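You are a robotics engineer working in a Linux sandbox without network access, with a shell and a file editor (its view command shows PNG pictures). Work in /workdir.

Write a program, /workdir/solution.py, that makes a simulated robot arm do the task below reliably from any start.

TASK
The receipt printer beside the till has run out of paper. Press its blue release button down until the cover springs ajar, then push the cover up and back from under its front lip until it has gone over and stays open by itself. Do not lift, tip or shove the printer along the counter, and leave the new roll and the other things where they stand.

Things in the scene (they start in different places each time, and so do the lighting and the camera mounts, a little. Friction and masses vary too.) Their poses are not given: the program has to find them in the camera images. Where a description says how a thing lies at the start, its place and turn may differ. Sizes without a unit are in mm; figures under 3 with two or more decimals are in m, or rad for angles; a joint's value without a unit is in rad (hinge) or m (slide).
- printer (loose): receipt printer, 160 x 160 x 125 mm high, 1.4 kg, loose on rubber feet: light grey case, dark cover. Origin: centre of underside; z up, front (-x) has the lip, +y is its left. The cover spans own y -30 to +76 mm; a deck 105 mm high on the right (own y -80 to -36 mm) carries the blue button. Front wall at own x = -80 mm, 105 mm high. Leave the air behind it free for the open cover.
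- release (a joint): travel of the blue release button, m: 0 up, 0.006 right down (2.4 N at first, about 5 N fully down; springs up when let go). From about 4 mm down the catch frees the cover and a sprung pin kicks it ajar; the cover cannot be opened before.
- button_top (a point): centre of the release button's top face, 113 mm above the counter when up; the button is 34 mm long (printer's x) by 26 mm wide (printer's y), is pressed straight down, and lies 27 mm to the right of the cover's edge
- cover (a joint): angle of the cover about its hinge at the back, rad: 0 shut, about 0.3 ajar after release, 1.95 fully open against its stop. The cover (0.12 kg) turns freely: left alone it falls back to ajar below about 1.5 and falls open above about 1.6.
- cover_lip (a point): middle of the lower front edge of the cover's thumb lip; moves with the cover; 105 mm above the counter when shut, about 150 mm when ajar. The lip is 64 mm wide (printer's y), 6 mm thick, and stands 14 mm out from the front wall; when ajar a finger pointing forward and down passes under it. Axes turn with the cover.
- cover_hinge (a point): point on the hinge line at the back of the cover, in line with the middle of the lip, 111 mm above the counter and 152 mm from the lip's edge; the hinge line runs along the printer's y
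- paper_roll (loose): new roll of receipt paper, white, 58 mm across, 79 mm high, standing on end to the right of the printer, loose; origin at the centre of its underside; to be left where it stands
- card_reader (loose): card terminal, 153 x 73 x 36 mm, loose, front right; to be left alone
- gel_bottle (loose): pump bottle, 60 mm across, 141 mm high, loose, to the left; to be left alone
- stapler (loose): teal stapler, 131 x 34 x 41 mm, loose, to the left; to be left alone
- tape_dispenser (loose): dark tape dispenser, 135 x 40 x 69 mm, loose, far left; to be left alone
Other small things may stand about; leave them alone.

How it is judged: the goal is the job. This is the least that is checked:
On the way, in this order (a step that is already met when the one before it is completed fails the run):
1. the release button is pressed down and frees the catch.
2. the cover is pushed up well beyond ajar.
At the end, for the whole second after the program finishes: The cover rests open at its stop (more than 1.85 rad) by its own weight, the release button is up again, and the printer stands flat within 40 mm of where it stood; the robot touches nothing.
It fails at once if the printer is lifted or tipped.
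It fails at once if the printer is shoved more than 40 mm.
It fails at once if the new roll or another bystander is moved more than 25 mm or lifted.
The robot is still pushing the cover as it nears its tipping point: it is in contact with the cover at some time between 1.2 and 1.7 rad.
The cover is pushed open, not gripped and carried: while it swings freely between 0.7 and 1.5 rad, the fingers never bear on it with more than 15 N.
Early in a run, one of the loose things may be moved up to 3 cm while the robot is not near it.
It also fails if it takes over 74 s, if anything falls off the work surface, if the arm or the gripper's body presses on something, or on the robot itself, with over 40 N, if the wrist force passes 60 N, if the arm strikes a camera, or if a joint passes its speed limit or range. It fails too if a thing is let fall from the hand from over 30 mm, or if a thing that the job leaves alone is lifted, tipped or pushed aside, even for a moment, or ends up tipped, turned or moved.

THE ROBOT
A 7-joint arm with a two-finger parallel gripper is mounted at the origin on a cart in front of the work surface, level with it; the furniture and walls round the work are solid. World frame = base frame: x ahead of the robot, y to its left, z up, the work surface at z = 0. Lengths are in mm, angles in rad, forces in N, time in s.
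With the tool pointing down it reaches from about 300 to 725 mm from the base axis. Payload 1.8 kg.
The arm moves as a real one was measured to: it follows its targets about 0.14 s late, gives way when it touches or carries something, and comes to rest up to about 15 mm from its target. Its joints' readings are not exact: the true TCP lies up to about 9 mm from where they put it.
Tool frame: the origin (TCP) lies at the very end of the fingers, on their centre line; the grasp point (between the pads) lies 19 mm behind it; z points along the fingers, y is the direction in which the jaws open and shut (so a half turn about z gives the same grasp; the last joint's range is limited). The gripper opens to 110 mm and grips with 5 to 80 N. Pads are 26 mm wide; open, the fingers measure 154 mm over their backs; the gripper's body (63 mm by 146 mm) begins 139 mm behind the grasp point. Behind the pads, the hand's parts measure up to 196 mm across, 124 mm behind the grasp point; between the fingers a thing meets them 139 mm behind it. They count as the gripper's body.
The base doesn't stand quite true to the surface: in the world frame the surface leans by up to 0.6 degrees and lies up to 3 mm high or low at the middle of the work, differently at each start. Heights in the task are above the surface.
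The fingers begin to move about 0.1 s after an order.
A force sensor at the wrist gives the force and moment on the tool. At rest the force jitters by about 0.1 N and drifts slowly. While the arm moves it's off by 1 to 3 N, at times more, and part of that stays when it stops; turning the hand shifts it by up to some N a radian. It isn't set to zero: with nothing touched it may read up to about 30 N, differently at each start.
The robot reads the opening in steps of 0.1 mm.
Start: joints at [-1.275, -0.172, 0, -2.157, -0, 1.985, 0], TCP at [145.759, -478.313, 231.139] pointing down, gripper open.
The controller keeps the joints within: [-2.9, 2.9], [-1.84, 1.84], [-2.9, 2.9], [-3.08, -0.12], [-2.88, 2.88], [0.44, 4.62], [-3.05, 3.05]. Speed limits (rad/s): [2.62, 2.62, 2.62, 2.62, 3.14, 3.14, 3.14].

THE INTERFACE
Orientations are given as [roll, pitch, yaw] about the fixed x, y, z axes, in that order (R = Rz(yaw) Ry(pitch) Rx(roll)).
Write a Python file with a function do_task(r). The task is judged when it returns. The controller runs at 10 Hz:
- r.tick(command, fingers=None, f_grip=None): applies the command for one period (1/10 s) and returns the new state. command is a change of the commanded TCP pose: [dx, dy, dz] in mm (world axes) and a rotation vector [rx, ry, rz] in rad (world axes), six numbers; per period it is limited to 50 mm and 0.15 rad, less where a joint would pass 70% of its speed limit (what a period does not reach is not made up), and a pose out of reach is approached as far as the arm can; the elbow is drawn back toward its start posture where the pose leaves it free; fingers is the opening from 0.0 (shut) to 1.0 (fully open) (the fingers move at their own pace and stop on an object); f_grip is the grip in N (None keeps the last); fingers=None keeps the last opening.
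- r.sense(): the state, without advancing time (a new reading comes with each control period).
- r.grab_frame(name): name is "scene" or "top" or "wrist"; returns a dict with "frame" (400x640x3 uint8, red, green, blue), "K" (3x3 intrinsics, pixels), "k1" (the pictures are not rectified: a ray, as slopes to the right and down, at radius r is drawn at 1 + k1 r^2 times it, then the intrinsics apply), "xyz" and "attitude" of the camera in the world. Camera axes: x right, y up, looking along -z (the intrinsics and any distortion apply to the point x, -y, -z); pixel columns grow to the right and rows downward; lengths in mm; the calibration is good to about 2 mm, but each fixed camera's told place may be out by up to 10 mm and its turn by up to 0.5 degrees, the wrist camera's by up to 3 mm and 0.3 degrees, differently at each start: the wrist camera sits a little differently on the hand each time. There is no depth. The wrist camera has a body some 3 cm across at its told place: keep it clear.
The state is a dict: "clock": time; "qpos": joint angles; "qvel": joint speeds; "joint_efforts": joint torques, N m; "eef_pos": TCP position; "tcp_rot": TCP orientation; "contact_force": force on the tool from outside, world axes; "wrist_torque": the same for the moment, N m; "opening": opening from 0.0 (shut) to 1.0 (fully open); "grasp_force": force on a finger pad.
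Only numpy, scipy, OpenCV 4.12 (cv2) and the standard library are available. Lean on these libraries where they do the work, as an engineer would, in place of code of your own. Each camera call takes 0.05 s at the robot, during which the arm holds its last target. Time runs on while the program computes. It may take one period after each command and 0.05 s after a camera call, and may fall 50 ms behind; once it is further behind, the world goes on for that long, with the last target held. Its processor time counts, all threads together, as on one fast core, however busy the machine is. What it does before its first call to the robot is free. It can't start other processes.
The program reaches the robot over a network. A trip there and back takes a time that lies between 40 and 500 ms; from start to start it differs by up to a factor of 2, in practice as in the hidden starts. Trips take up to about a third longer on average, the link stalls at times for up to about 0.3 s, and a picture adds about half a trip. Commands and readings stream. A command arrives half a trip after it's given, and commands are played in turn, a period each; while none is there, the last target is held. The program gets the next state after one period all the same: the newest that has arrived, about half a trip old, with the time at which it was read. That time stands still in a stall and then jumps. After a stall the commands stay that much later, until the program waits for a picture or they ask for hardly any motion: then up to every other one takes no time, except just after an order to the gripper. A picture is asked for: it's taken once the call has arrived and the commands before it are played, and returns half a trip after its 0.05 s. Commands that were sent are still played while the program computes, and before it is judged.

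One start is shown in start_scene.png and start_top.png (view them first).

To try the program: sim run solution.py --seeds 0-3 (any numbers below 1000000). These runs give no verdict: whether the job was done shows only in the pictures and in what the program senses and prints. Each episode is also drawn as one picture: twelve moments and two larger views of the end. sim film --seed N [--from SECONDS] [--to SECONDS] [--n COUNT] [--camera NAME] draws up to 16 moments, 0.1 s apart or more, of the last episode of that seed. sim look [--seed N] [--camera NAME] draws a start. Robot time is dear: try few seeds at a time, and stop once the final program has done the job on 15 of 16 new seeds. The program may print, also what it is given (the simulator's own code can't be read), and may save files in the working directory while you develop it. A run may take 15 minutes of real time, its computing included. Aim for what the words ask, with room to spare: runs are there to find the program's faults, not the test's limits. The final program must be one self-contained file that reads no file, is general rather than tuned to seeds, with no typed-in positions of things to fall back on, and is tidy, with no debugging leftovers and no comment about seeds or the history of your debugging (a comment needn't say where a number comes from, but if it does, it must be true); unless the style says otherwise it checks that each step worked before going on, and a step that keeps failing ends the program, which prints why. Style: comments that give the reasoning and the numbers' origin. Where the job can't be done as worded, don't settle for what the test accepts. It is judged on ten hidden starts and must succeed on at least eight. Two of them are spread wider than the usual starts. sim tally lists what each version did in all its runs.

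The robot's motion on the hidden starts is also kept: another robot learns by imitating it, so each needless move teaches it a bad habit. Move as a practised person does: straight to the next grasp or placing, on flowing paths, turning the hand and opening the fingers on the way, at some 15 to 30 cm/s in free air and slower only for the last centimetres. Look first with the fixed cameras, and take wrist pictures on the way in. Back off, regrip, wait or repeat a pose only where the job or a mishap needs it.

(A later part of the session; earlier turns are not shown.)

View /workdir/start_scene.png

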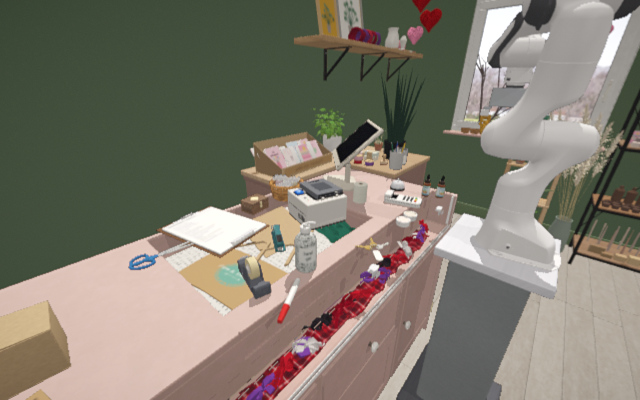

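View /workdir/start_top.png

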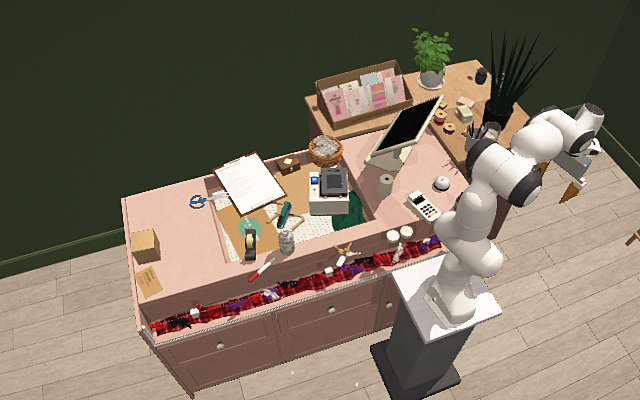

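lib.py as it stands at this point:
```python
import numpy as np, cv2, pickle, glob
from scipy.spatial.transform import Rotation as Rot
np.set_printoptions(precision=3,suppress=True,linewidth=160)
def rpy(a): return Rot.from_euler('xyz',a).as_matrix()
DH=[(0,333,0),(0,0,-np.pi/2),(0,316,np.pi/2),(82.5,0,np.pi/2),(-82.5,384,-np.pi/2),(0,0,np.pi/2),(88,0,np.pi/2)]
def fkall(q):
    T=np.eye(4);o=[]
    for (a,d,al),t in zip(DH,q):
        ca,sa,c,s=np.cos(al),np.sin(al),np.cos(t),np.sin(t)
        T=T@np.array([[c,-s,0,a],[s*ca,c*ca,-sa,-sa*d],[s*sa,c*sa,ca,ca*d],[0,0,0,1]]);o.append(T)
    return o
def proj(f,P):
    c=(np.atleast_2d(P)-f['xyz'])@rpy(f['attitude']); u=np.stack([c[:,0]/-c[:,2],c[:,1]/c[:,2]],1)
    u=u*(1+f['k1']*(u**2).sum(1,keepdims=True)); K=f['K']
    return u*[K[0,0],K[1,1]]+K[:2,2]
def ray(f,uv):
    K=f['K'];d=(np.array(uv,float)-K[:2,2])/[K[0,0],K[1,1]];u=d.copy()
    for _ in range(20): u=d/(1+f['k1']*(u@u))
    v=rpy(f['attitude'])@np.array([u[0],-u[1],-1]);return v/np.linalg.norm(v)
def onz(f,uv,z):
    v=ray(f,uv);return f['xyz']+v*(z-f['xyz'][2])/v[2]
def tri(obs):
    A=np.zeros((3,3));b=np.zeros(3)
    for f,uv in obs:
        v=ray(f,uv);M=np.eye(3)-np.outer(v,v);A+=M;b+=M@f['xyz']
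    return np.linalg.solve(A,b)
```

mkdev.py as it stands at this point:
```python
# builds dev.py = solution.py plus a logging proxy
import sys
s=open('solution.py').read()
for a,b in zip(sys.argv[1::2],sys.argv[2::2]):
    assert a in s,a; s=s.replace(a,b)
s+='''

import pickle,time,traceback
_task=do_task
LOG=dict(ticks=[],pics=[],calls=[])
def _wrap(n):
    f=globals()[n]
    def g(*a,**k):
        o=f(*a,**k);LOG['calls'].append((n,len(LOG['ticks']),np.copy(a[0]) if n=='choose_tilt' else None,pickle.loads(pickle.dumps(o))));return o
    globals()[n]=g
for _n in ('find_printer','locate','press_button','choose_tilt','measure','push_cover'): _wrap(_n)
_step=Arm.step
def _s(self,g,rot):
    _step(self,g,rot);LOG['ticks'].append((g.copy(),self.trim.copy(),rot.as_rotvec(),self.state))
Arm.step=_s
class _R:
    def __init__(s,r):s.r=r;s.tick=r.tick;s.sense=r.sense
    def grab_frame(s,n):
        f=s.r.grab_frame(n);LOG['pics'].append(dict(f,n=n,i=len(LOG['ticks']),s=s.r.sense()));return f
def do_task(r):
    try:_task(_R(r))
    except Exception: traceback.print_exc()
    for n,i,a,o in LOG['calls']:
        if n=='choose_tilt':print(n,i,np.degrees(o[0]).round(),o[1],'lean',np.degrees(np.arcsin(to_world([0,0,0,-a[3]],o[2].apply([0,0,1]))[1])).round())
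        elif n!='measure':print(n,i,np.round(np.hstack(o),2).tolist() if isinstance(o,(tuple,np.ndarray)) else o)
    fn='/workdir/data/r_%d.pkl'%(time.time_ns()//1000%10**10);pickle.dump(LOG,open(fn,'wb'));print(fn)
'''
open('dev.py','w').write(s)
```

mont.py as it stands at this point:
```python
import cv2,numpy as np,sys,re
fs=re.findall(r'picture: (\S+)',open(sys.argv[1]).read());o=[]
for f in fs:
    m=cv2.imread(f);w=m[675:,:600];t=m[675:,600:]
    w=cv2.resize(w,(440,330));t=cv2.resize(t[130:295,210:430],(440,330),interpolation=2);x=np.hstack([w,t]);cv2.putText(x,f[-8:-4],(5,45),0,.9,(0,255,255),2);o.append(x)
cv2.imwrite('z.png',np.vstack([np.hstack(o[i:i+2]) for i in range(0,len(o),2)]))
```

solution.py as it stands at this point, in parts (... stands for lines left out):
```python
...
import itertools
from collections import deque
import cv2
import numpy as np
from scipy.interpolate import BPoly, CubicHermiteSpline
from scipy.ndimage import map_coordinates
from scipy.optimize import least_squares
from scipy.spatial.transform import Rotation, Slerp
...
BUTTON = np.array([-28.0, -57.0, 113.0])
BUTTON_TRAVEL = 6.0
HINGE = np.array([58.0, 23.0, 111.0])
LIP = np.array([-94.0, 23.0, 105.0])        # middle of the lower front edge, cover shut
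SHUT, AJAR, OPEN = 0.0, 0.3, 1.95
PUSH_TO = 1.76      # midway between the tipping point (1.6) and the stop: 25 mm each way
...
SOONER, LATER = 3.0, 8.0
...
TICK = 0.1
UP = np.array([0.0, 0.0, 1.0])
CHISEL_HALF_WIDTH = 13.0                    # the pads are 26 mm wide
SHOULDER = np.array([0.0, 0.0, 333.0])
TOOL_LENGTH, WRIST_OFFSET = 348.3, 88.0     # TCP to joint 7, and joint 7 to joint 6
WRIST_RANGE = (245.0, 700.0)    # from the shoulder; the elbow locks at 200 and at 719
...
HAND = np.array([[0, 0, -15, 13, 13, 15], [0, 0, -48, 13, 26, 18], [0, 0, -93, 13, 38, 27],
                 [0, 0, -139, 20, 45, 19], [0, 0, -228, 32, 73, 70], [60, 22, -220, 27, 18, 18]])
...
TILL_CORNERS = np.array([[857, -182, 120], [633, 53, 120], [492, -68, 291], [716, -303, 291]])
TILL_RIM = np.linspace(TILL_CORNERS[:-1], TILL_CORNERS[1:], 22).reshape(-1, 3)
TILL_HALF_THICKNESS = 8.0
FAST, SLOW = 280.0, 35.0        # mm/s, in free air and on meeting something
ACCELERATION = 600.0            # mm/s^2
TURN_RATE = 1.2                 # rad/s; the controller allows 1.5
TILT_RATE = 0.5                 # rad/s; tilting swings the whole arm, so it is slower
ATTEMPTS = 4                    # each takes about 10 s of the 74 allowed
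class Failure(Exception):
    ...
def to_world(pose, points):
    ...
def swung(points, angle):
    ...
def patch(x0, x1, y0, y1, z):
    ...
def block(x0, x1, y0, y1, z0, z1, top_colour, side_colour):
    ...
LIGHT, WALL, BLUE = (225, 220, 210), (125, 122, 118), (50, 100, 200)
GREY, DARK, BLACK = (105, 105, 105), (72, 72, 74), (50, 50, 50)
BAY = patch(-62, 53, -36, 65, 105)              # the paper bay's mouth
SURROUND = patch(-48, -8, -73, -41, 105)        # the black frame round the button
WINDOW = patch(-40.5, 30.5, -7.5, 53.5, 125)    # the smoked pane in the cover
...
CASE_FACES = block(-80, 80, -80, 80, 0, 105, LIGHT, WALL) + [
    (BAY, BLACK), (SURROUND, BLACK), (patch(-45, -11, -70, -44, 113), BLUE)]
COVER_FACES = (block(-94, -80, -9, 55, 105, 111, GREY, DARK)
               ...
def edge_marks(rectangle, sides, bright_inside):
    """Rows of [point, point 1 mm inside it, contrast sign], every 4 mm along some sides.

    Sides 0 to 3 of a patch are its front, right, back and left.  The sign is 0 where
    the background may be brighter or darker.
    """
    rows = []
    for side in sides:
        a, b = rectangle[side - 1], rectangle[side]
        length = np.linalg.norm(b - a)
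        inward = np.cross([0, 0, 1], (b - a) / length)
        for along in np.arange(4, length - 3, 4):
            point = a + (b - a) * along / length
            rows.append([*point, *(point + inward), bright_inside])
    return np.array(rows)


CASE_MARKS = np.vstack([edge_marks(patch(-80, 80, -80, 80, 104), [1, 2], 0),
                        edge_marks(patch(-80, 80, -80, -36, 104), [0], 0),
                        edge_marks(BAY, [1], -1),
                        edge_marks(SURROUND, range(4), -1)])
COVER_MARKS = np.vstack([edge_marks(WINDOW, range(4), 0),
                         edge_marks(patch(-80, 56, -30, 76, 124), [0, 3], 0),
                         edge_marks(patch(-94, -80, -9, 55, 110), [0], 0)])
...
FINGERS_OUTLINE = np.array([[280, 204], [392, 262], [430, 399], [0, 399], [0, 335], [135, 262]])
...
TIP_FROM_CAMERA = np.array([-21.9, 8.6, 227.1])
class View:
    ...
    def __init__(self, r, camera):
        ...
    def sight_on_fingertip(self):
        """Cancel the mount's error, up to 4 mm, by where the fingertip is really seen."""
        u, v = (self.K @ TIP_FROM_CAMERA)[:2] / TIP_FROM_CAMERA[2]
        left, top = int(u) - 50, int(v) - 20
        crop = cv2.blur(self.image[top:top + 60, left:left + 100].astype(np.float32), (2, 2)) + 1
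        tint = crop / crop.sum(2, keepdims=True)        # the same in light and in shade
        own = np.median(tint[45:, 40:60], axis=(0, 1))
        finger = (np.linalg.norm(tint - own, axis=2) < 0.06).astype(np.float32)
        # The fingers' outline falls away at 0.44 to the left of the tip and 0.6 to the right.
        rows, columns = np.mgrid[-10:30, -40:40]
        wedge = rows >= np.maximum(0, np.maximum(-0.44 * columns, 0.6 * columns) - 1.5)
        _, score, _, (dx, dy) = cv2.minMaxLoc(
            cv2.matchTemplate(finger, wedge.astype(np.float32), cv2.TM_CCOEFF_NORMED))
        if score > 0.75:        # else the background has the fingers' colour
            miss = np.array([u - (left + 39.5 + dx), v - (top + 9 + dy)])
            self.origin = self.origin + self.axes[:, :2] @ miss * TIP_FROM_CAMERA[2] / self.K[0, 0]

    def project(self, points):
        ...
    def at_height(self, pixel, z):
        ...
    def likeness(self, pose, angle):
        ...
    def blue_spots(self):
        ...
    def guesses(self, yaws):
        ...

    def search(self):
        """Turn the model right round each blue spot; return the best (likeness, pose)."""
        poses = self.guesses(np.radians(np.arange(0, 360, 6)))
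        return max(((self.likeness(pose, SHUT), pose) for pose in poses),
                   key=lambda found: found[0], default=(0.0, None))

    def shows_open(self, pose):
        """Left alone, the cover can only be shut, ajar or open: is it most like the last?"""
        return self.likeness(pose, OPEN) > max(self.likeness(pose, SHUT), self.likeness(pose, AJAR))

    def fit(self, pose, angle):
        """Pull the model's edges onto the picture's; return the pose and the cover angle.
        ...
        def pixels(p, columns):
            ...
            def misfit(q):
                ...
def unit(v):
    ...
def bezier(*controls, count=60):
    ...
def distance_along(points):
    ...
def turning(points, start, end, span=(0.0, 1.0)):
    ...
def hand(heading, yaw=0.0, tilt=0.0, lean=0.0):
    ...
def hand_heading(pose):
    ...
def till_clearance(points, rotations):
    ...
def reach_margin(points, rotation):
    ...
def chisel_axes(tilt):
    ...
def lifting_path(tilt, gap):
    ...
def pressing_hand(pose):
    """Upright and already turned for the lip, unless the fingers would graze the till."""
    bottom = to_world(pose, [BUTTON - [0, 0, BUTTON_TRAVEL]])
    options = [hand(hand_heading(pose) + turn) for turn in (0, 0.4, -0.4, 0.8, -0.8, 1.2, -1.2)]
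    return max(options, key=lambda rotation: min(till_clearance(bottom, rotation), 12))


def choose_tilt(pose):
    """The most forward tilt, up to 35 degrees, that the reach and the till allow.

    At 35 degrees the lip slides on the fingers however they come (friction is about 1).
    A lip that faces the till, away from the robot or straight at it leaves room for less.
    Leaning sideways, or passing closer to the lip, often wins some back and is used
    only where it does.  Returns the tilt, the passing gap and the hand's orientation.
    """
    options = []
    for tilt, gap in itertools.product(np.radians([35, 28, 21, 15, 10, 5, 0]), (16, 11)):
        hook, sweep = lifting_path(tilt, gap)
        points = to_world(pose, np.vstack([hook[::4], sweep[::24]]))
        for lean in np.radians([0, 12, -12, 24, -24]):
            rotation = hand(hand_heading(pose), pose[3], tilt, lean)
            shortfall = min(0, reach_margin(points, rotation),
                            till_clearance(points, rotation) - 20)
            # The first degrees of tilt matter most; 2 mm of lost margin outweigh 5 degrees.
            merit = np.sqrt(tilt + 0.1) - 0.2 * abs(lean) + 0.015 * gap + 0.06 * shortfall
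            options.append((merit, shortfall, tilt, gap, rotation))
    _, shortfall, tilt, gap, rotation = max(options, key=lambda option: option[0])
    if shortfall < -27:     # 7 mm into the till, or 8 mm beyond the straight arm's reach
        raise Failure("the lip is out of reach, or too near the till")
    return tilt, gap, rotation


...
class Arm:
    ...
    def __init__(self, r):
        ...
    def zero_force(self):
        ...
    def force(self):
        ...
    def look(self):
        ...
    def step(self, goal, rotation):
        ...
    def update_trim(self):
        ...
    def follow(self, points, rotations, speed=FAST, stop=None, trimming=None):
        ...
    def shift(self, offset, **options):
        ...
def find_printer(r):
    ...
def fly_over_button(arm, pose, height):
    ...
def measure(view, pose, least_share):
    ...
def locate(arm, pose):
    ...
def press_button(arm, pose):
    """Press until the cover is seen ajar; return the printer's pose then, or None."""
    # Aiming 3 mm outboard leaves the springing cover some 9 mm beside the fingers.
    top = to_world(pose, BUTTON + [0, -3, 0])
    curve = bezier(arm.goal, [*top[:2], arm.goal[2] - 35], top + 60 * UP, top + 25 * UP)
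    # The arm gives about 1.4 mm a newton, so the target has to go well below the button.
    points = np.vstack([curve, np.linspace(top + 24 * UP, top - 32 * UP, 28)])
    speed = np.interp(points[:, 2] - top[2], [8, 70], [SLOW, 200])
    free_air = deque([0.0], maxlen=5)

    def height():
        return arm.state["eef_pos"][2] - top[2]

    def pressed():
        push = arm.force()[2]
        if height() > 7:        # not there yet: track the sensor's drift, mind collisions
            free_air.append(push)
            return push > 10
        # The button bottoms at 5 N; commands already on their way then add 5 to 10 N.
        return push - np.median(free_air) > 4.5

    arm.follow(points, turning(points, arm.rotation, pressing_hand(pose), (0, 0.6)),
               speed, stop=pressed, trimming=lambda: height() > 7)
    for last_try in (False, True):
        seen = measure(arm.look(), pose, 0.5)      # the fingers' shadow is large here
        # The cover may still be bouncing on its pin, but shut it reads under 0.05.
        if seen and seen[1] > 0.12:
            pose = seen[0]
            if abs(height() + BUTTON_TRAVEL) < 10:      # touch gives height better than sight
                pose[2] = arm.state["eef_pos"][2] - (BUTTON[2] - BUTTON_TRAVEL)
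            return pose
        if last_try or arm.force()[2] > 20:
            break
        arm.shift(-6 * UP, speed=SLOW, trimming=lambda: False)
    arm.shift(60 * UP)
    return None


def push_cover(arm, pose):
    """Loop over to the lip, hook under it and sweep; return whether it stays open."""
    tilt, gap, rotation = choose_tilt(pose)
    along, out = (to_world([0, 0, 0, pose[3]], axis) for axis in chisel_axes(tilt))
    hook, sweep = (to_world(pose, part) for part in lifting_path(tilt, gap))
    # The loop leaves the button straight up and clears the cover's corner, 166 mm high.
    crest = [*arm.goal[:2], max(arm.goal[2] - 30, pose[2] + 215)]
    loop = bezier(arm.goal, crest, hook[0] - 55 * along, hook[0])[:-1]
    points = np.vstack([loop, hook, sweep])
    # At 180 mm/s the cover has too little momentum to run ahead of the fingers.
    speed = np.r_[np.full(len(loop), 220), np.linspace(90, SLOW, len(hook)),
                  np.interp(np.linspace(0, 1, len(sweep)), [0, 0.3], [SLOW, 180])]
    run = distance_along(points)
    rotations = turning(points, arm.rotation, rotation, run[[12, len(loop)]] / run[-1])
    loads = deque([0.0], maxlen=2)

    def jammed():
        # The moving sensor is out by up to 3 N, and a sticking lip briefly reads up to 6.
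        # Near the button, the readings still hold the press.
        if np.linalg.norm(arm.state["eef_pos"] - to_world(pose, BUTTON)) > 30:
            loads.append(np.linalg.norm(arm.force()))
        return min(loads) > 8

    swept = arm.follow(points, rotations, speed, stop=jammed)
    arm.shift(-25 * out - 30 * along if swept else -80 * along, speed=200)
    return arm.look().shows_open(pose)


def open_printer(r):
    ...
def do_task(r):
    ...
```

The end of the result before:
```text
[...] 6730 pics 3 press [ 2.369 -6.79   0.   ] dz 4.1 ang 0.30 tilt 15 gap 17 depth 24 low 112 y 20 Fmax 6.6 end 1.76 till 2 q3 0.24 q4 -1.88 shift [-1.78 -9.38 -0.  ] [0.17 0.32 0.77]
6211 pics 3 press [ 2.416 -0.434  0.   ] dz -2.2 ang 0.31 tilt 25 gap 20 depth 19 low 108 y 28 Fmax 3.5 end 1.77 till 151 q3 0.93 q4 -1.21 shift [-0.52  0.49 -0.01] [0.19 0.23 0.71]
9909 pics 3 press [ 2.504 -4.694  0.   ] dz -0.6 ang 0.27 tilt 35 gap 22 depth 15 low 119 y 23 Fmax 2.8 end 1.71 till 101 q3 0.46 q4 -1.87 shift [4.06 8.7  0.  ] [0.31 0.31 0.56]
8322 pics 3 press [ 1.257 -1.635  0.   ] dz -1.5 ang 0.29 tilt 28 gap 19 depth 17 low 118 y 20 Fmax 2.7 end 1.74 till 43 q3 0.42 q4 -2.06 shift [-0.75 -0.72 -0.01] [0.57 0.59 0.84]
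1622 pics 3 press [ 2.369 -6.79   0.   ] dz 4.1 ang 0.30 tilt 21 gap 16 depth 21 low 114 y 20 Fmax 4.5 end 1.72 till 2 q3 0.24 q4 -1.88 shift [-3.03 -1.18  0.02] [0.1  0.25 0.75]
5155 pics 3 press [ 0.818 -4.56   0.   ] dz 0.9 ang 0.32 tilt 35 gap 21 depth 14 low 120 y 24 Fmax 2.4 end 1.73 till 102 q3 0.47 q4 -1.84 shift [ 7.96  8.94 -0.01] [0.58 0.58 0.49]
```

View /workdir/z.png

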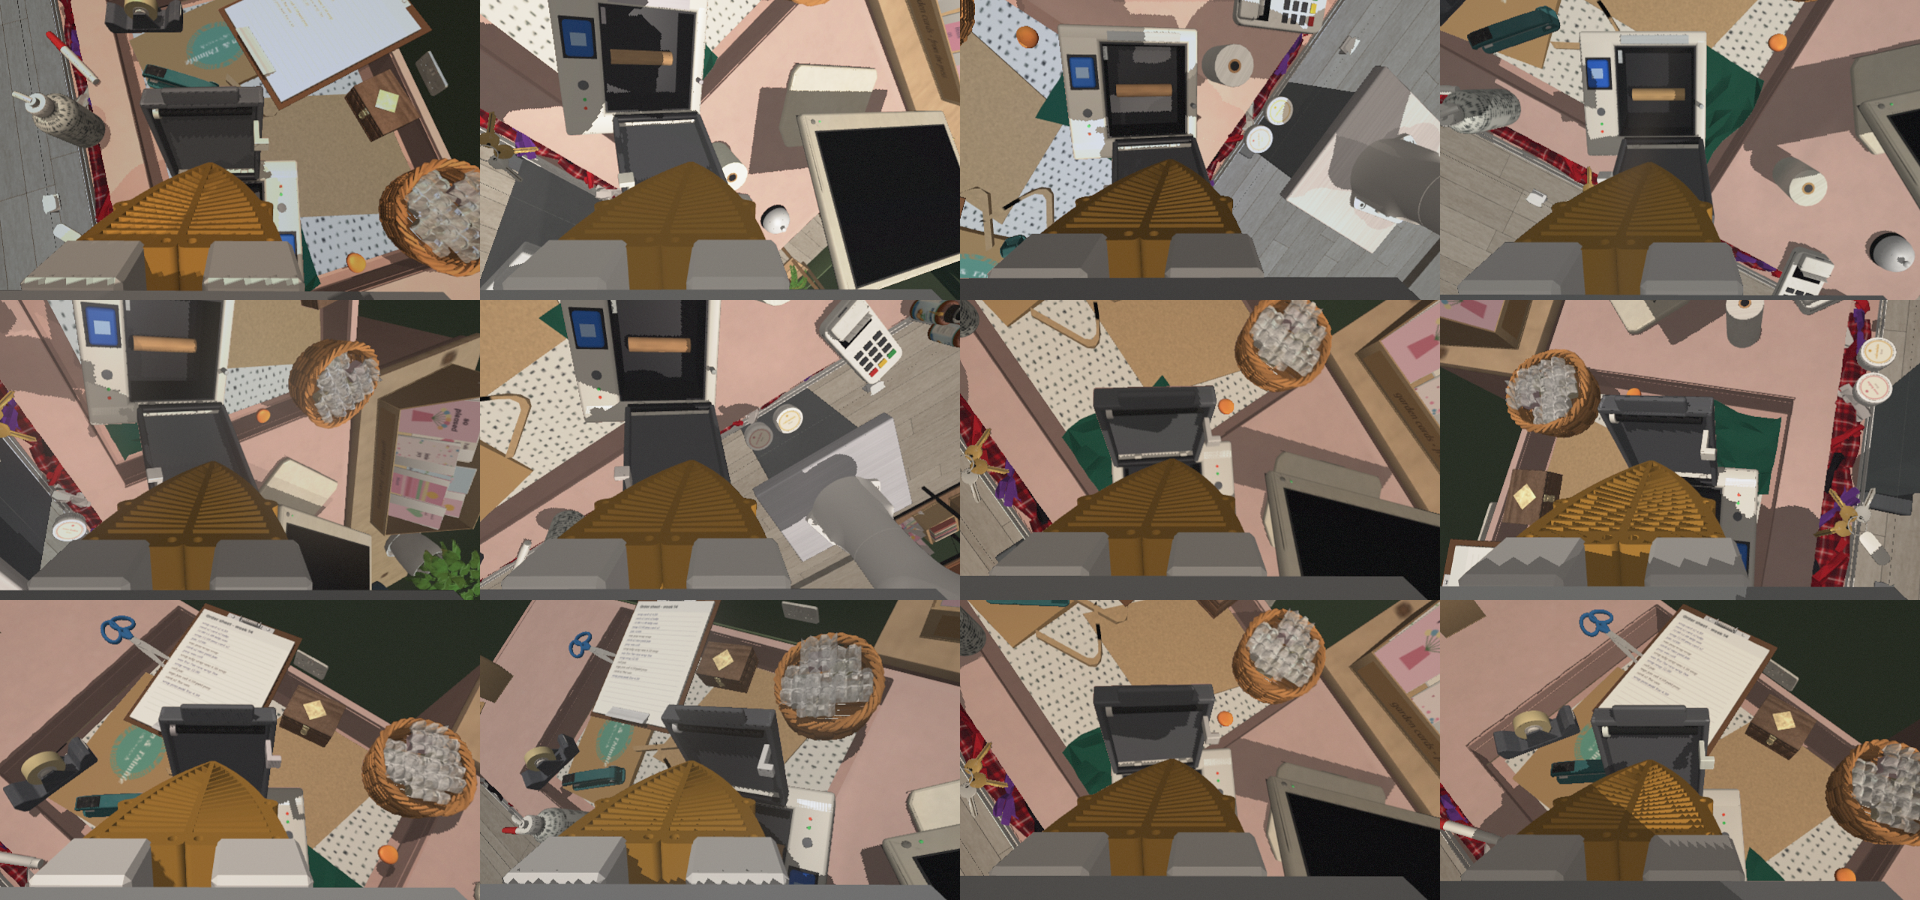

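```bash
cd /workdir; python3 - <<'E'
s=open('solution.py').read()
i=s.index("    def shows_open");j=s.index("    def fit(")
s=s[:i]+'''    def underside_share(self, pose):
        """How much of the place where the open cover's underside belongs is dark grey."""
        outline = self.project(to_world(pose, swung(patch(-70, 35, -20, 66, 112), OPEN)))
        place = cv2.fillConvexPoly(np.zeros_like(self.clear), outline.astype(np.int32), 1)
        _, saturation, value = cv2.cvtColor(cv2.blur(self.image, (3, 3)), cv2.COLOR_RGB2HSV).T
        grey = ((saturation < 40) & (value < 120)).T[(place & self.clear) > 0]
        return grey.sum() / max(grey.size, 500)

'''+s[j:]
s=s.replace("    return arm.look().shows_open(pose)","    return arm.look().underside_share(pose) > 0.65")
open('solution.py','w').write(s)
E
cat > t11.py <<'E'
from lib import *
import solution as S,re
class R:
    def __init__(s,f):s.f=f
    def grab_frame(s,n):return s.f
for fn in sorted(glob.glob('data/r_*')):
    L=pickle.load(open(fn,'rb'));pose=[c[2] for c in L['calls'] if c[0]=='choose_tilt'][-1];v=S.View(R(L['pics'][-1]),'wrist')
    sh=lambda d:np.r_[S.to_world(pose,d),pose[3]]
    o=v.project(S.to_world(pose,S.swung(S.patch(-70,35,-20,66,112),1.95)));m=(cv2.fillConvexPoly(np.zeros_like(v.clear),o.astype(np.int32),1)&v.clear)>0
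    h=cv2.cvtColor(cv2.blur(v.image,(3,3)),cv2.COLOR_RGB2HSV)[m]
    print(fn[-8:-4],'open %.2f'%v.underside_share(pose),'px',m.sum(),'S,V 50/90%',np.percentile(h[:,1:],[50,90],axis=0).T.ravel(),'background',np.array([v.underside_share(sh(d)) for d in([0,130,0],[0,-150,0])]).round(2),'other views',np.array([S.View(R(f),'wrist').underside_share(pose) for f in L['pics'][1:-1]]).round(2))
E
python3 t11.py
```

```text
4832 open 0.99 px 8536 S,V 50/90% [20. 25. 51. 61.] background [0.41 0.  ] other views [0.   0.01]
6423 open 1.00 px 4546 S,V 50/90% [ 3.  6. 80. 81.] background [0.   0.46] other views [0.04 0.  ]
0137 open 1.00 px 1294 S,V 50/90% [ 5. 10. 50. 51.] background [0.28 0.01] other views [0.1 0. ]
7528 open 1.00 px 1590 S,V 50/90% [ 5. 21. 52. 63.] background [0.15 0.04] other views [0.02 0.   0.   0.02]
4846 open 0.99 px 5509 S,V 50/90% [10. 17. 73. 75.] background [0.   0.47] other views [0.03 0.  ]
4389 open 1.00 px 5829 S,V 50/90% [ 4.  9. 58. 59.] background [0.75 0.  ] other views [0.08 0.  ]
6730 open 0.98 px 7403 S,V 50/90% [10. 17. 78. 79.] background [0. 0.] other views [0.   0.03]
6211 open 0.98 px 7319 S,V 50/90% [ 4. 10. 65. 66.] background [0.   0.08] other views [0.01 0.  ]
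9909 open 1.00 px 6166 S,V 50/90% [ 6. 12. 47. 48.] background [0.15 0.01] other views [0.   0.01]
8322 open 0.93 px 7317 S,V 50/90% [14. 28. 53. 63.] background [0.01 0.  ] other views [0. 0.]
1622 open 1.00 px 8401 S,V 50/90% [10. 16. 51. 80.] background [0. 0.] other views [0.   0.03]
5155 open 1.00 px 5949 S,V 50/90% [ 8. 14. 65. 74.] background [0.28 0.  ] other views [0.01 0.  ]
```

```bash
cd /workdir; python3 - <<'E'
s=open('solution.py').read()
s=s.replace("(saturation < 40)","(saturation < 48)")
s=s.replace("    return arm.look().underside_share(pose) > 0.65","    # The fingers have left it, so a cover seen out there is falling to its stop or on it.\n    return arm.look().underside_share(pose) > 0.7       # an open one gives 0.9 or more")
open('solution.py','w').write(s)
E
python3 t11.py | cut -c1-15,60-110; python3 mkdev.py "BUTTON + [0, -3, 0])" "BUTTON + [FAULT[0].pop(), -3, 0])" "    # The loop leaves the" "    _d=FAULT[1].pop();hook=hook-_d*out;sweep=sweep-_d*out
    # The loop leaves the" "TICK = 0.1" "TICK = 0.1;FAULT=[[0,0,0,45],[0,0,0,30]]"; sim run dev.py --seeds 2002
```

```text
4832 open 0.99 und [0.53 0.  ] other views [0.   0.01]
6423 open 1.00 und [0.02 0.46] other views [0.05 0.  ]
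0137 open 1.00 und [0.28 0.01] other views [0.11 0.  ]
7528 open 1.00 und [0.16 0.04] other views [0.02 0.   0.   0.02]
4846 open 0.99 und [0.   0.47] other views [0.04 0.  ]
4389 open 1.00 und [0.75 0.  ] other views [0.1 0. ]
6730 open 0.98 und [0. 0.] other views [0.   0.04]
6211 open 0.98 und [0.   0.08] other views [0.01 0.  ]
9909 open 1.00 und [0.16 0.01] other views [0.   0.01]
8322 open 0.94 und [0.02 0.01] other views [0. 0.]
1622 open 1.00 und [0. 0.] other views [0.   0.04]
5155 open 1.00 und [0.28 0.  ] other views [0.02 0.01]
seed 2002: ran (18.82 s, 0.12 s of it while the program computed)
  peaks (forces smoothed over 0.04 s; joint_speed as a share of its limit): {'wrist_N': 15.32, 'joint_speed': 0.39}
  printed:
    Attempt failed: the cover did not spring ajar.
    The printer's cover stands open.
    find_printer 0 [523.88, 367.95, 0.0, 0.73]
    locate 35 [524.57, 353.83, 1.95, 0.77, 0.03]
    press_button 66 None
    locate 76 [524.58, 355.15, 2.81, 0.77, 0.02]
    press_button 97 [523.88, 354.85, 5.14, 0.76]
    choose_tilt 97 35.0 16 lean -0.0
    push_cover 150 True
    /workdir/data/r_3099923149.pkl
seed 2002 drawn, picture: /workdir/pics/film_34_2002.png
1 run
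```

View /workdir/pics/film_34_2002.png

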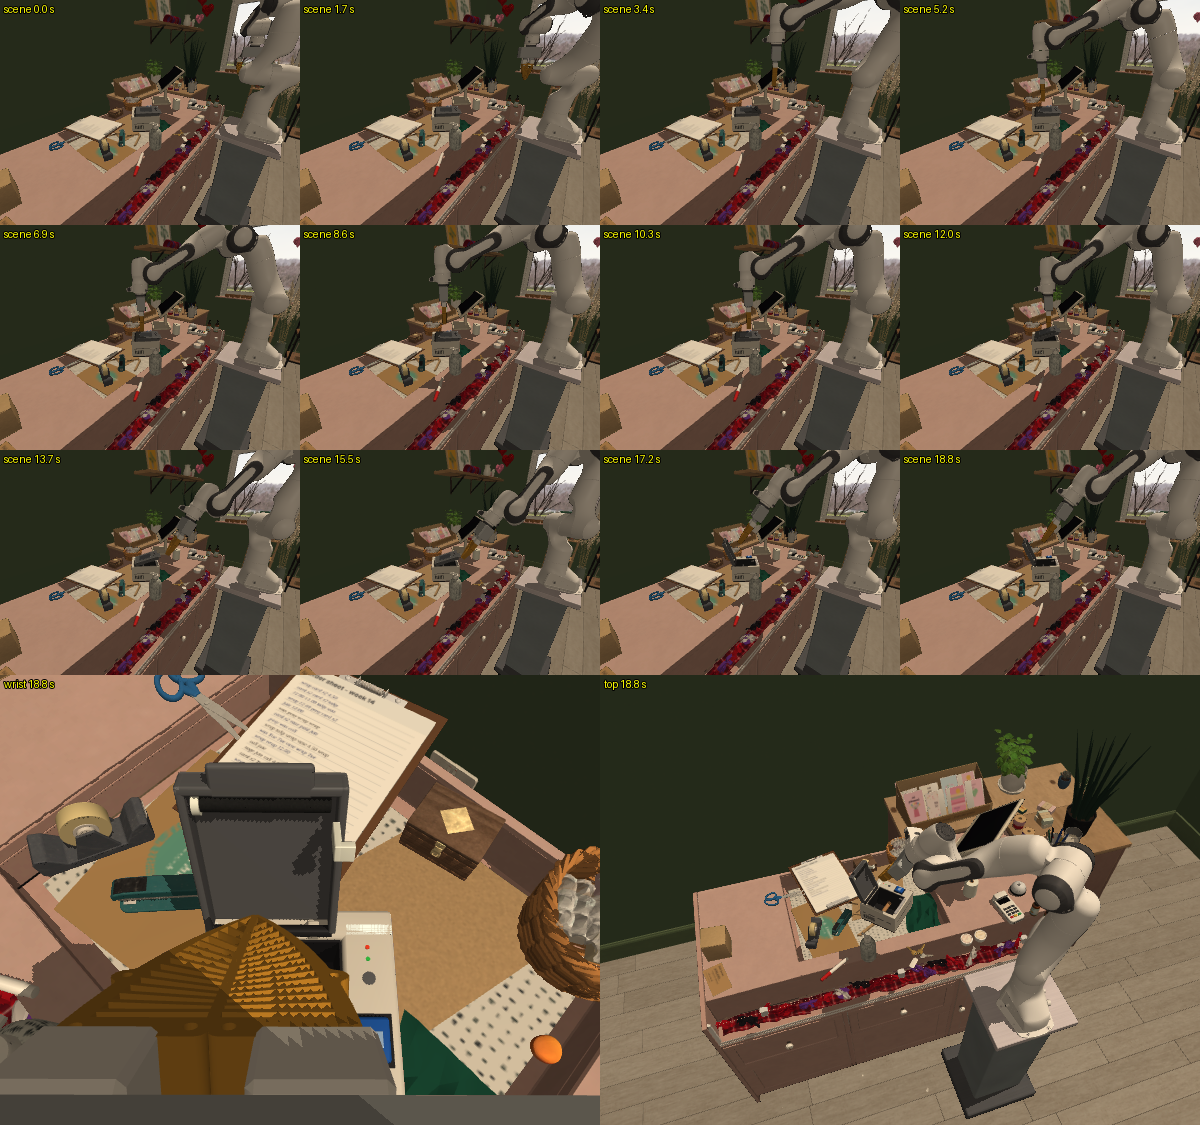

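```bash
cd /workdir; awk 'length>100' solution.py; grep -n "OPEN\|shows_open" solution.py; sim run solution.py --seeds 3000-3007 > run3.txt; grep -v drawn run3.txt | grep -v printed | sed 's/peaks.*: {/{/'; python3 mont.py run3.txt
```

View /workdir/z.png

```text
29:SHUT, AJAR, OPEN = 0.0, 0.3, 1.95
223:        outline = self.project(to_world(pose, swung(patch(-70, 35, -20, 66, 112), OPEN)))
seed 3000: ran (13.99 s)
  {'wrist_N': 16.61, 'joint_speed': 0.25}
    The printer's cover stands open.
seed 3001: ran (14.32 s, 0.19 s of it while the program computed)
  {'wrist_N': 16.58, 'joint_speed': 0.31}
    The printer's cover stands open.
seed 3002: ran (14.21 s, 0.19 s of it while the program computed)
  {'wrist_N': 17.5, 'joint_speed': 0.57}
    The printer's cover stands open.
seed 3003: ran (14.12 s, 0.05 s of it while the program computed)
  {'wrist_N': 15.05, 'joint_speed': 0.38}
    The printer's cover stands open.
seed 3004: ran (14.61 s, 0.18 s of it while the program computed)
  {'wrist_N': 19.91, 'joint_speed': 0.28}
    The printer's cover stands open.
seed 3005: ran (14.0 s, 0.16 s of it while the program computed)
  {'wrist_N': 15.28, 'joint_speed': 0.48}
    The printer's cover stands open.
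seed 3006: ran (13.54 s, 0.13 s of it while the program computed)
  {'wrist_N': 12.49, 'joint_speed': 0.29}
    The printer's cover stands open.
seed 3007: ran (13.51 s, 0.23 s of it while the program computed)
  {'wrist_N': 14.66, 'joint_speed': 0.27}
    The printer's cover stands open.
8 run
```

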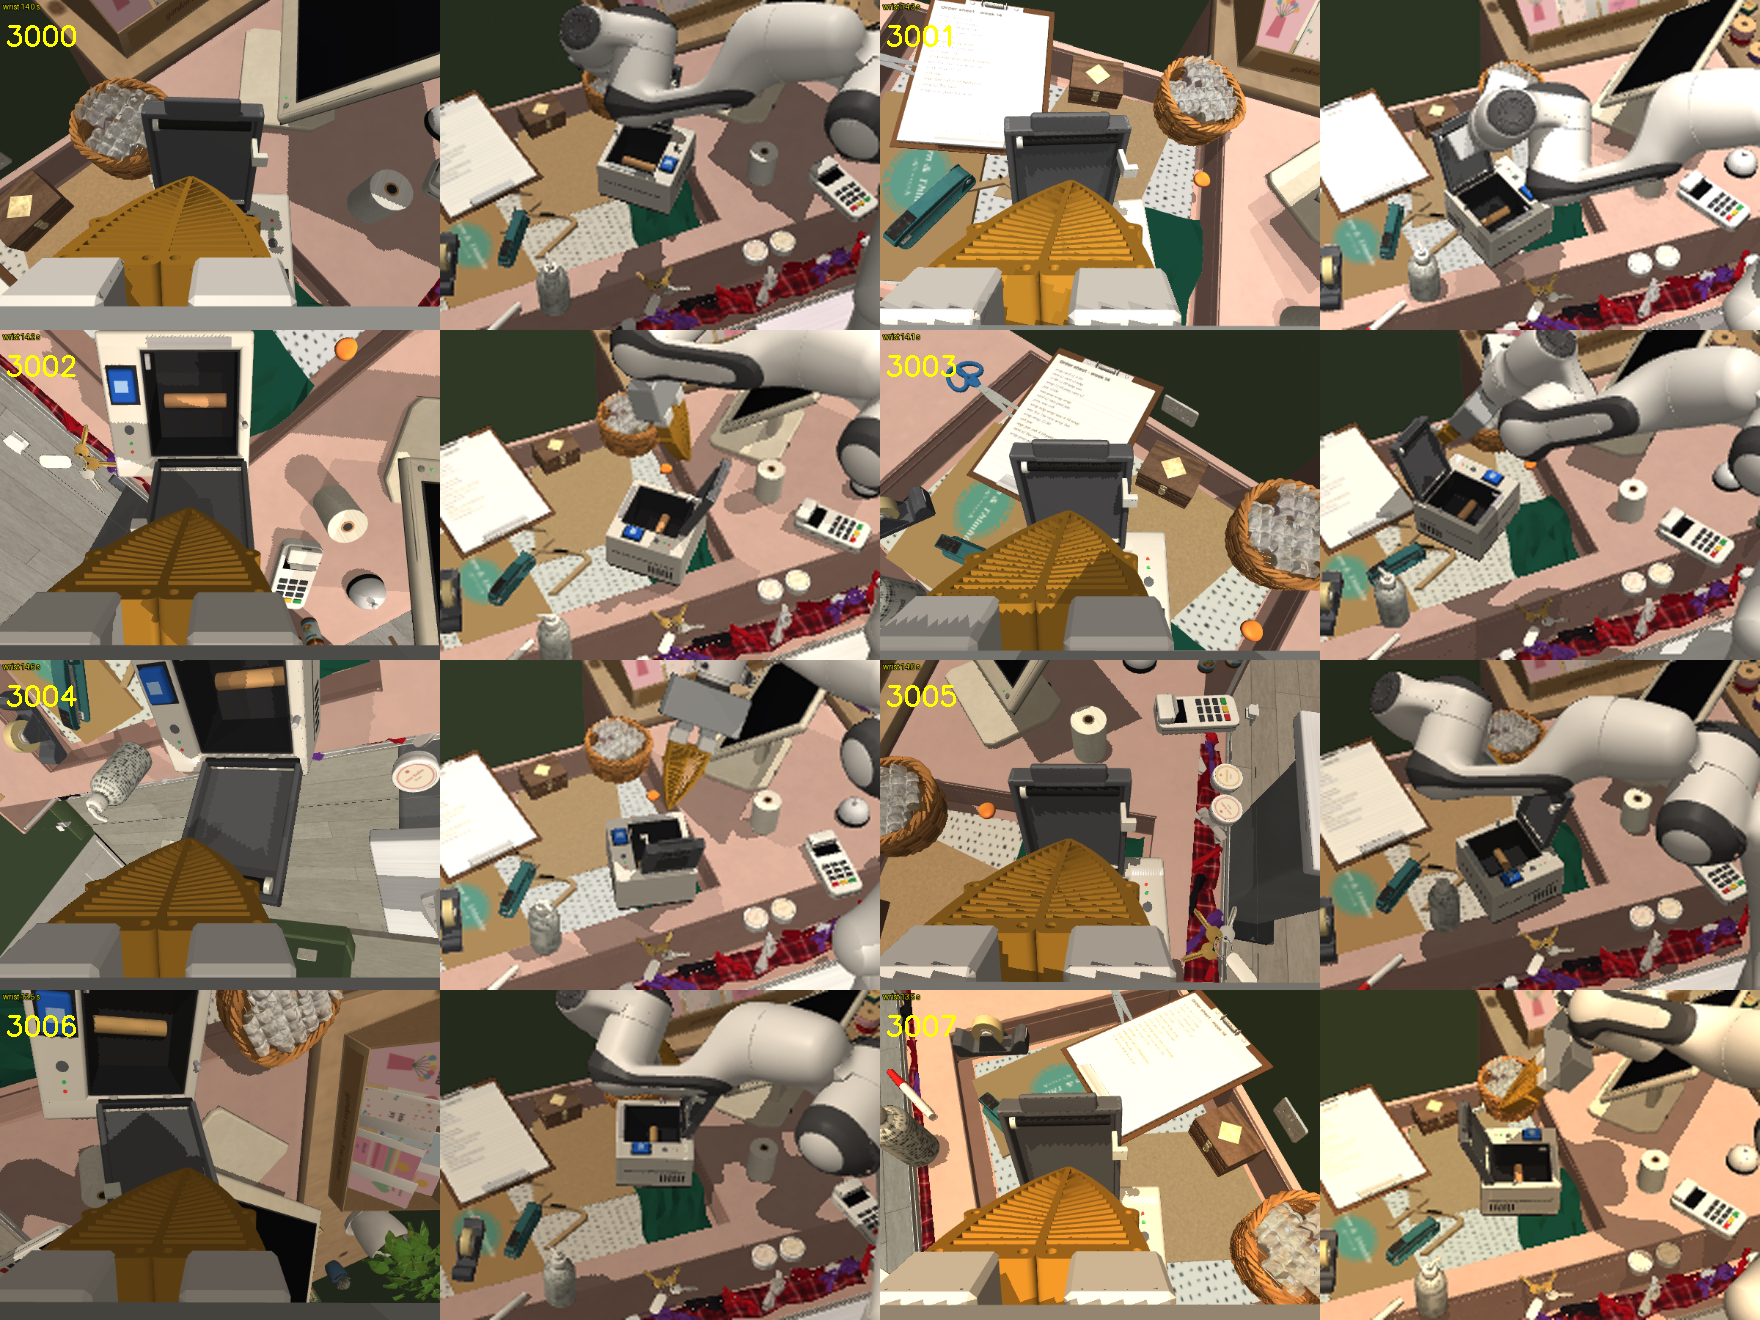

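```bash
cd /workdir; sim run solution.py --seeds 3008-3015 > run4.txt; grep -v drawn run4.txt | grep -v printed | sed 's/peaks.*: {/{/'; python3 mont.py run4.txt; sim film --seed 3005 --from 7.5 --to 13.5 --n 16 --camera wrist; sim tally | tail -8
```

View /workdir/z.png

```text
seed 3008: ran (14.24 s, 0.13 s of it while the program computed)
  {'wrist_N': 14.43, 'joint_speed': 0.33}
    The printer's cover stands open.
seed 3009: ran (14.33 s, 0.16 s of it while the program computed)
  {'wrist_N': 14.21, 'joint_speed': 0.35}
    The printer's cover stands open.
seed 3010: ran (13.48 s, 0.06 s of it while the program computed)
  {'wrist_N': 14.71, 'joint_speed': 0.23}
    The printer's cover stands open.
seed 3011: ran (15.67 s, 0.07 s of it while the program computed)
  {'wrist_N': 11.7, 'joint_speed': 0.39}
    The printer's cover stands open.
seed 3012: ran (14.45 s, 0.1 s of it while the program computed)
  {'wrist_N': 15.21, 'joint_speed': 0.36}
    The printer's cover stands open.
seed 3013: ran (13.02 s, 0.13 s of it while the program computed)
  {'wrist_N': 13.04, 'joint_speed': 0.23}
    The printer's cover stands open.
seed 3014: ran (13.56 s, 0.13 s of it while the program computed)
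  {'wrist_N': 13.9, 'joint_speed': 0.3}
    The printer's cover stands open.
seed 3015: ran (13.03 s, 0.19 s of it while the program computed)
  {'wrist_N': 14.49, 'joint_speed': 0.64}
    The printer's cover stands open.
8 run
picture: /workdir/pics/part_2_3005.png
version 7, dev.py: 4 runs, on seeds 9,41,72,74; peak wrist force 16 N, highest fall 0 mm, largest shift of a thing to be left alone 0 mm
version 8, dev.py: 3 runs, on seeds 50,74,88; peak wrist force 16 N, highest fall 0 mm, largest shift of a thing to be left alone 0 mm
version 9, solution.py: 8 runs, on seeds 1000-1007; peak wrist force 19 N, highest fall 0 mm, largest shift of a thing to be left alone 0 mm
version 10, dev.py: 1 runs, on seeds 1005; peak wrist force 1 N, highest fall 0 mm, largest shift of a thing to be left alone 0 mm
version 11, solution.py: 8 runs, on seeds 2000-2007; peak wrist force 20 N, highest fall 0 mm, largest shift of a thing to be left alone 0 mm
version 12, dev.py: 1 runs, on seeds 2002; peak wrist force 16 N, highest fall 0 mm, largest shift of a thing to be left alone 0 mm
version 13, dev.py: 1 runs, on seeds 2002; peak wrist force 15 N, highest fall 0 mm, largest shift of a thing to be left alone 0 mm
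version 14, solution.py as it stands: 16 runs, on seeds 3000-3015; peak wrist force 20 N, highest fall 0 mm, largest shift of a thing to be left alone 0 mm
```

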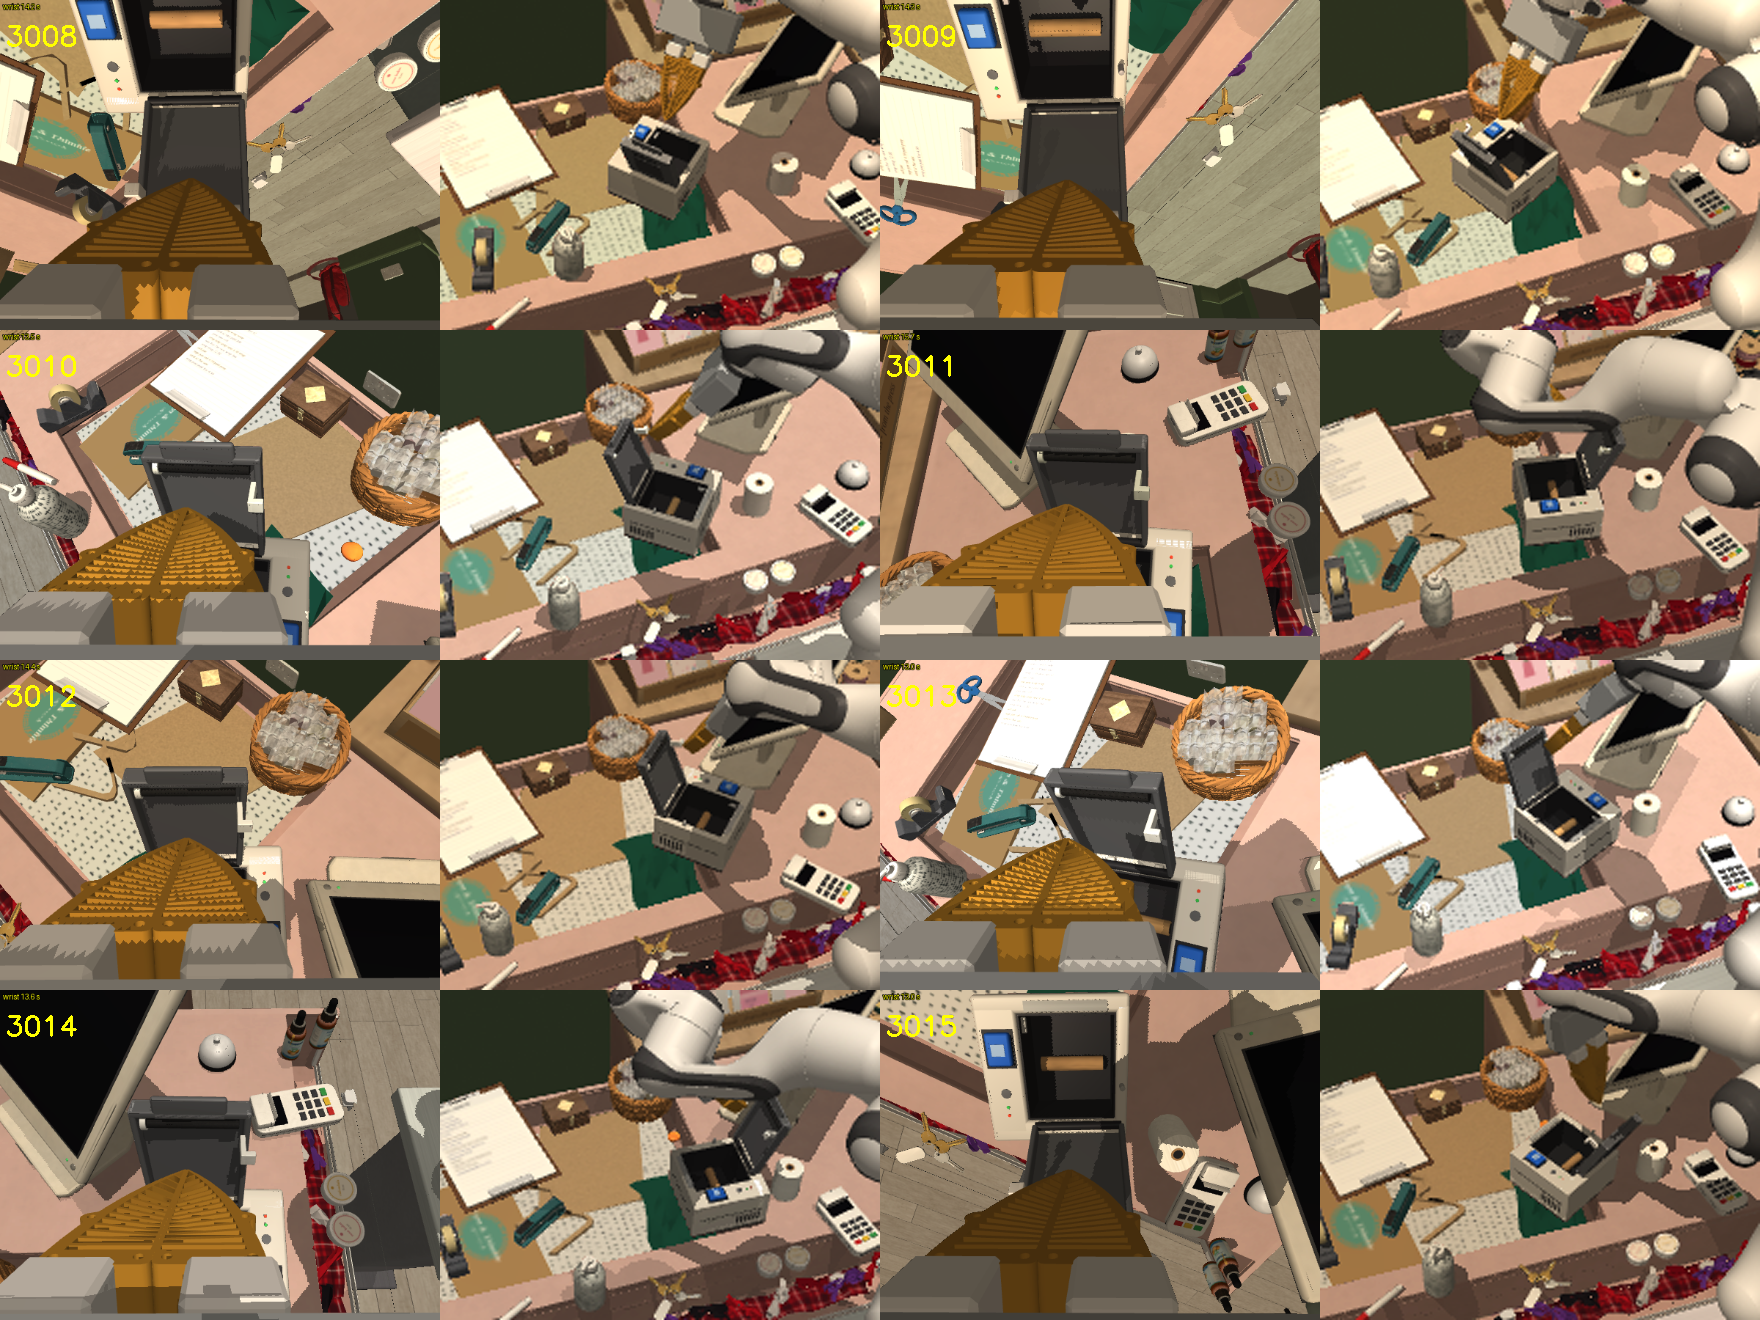

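View /workdir/pics/part_2_3005.png

```bash
cd /workdir; sim tally | head -8; cp $(sim film --seed 3011 --from 3.6 --to 9.6 --n 16 --camera wrist | awk '{print $NF}') z.png
```

View /workdir/z.png

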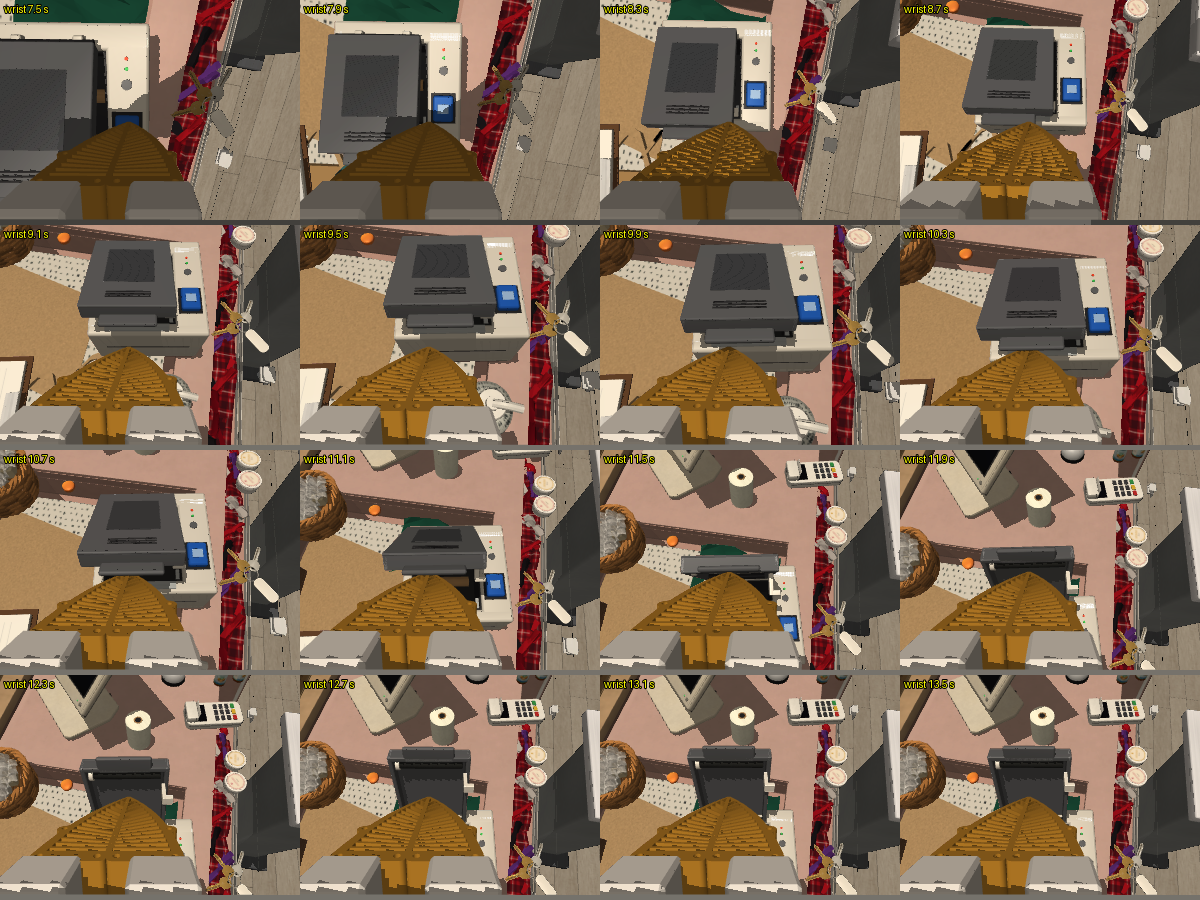

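```text
versions 1-2: 3 runs
version 3, ex2.py: 1 runs, on seeds 51; peak wrist force 1 N, highest fall 0 mm, largest shift of a thing to be left alone 0 mm
version 4, dev.py: 1 runs, on seeds 8; peak wrist force 14 N, highest fall 0 mm, largest shift of a thing to be left alone 0 mm
version 5, dev.py: 2 runs, on seeds 3,51; peak wrist force 15 N, highest fall 0 mm, largest shift of a thing to be left alone 0 mm
version 6, dev.py: 1 runs, on seeds 65; peak wrist force 16 N, highest fall 0 mm, largest shift of a thing to be left alone 0 mm
version 7, dev.py: 4 runs, on seeds 9,41,72,74; peak wrist force 16 N, highest fall 0 mm, largest shift of a thing to be left alone 0 mm
version 8, dev.py: 3 runs, on seeds 50,74,88; peak wrist force 16 N, highest fall 0 mm, largest shift of a thing to be left alone 0 mm
version 9, solution.py: 8 runs, on seeds 1000-1007; peak wrist force 19 N, highest fall 0 mm, largest shift of a thing to be left alone 0 mm
```

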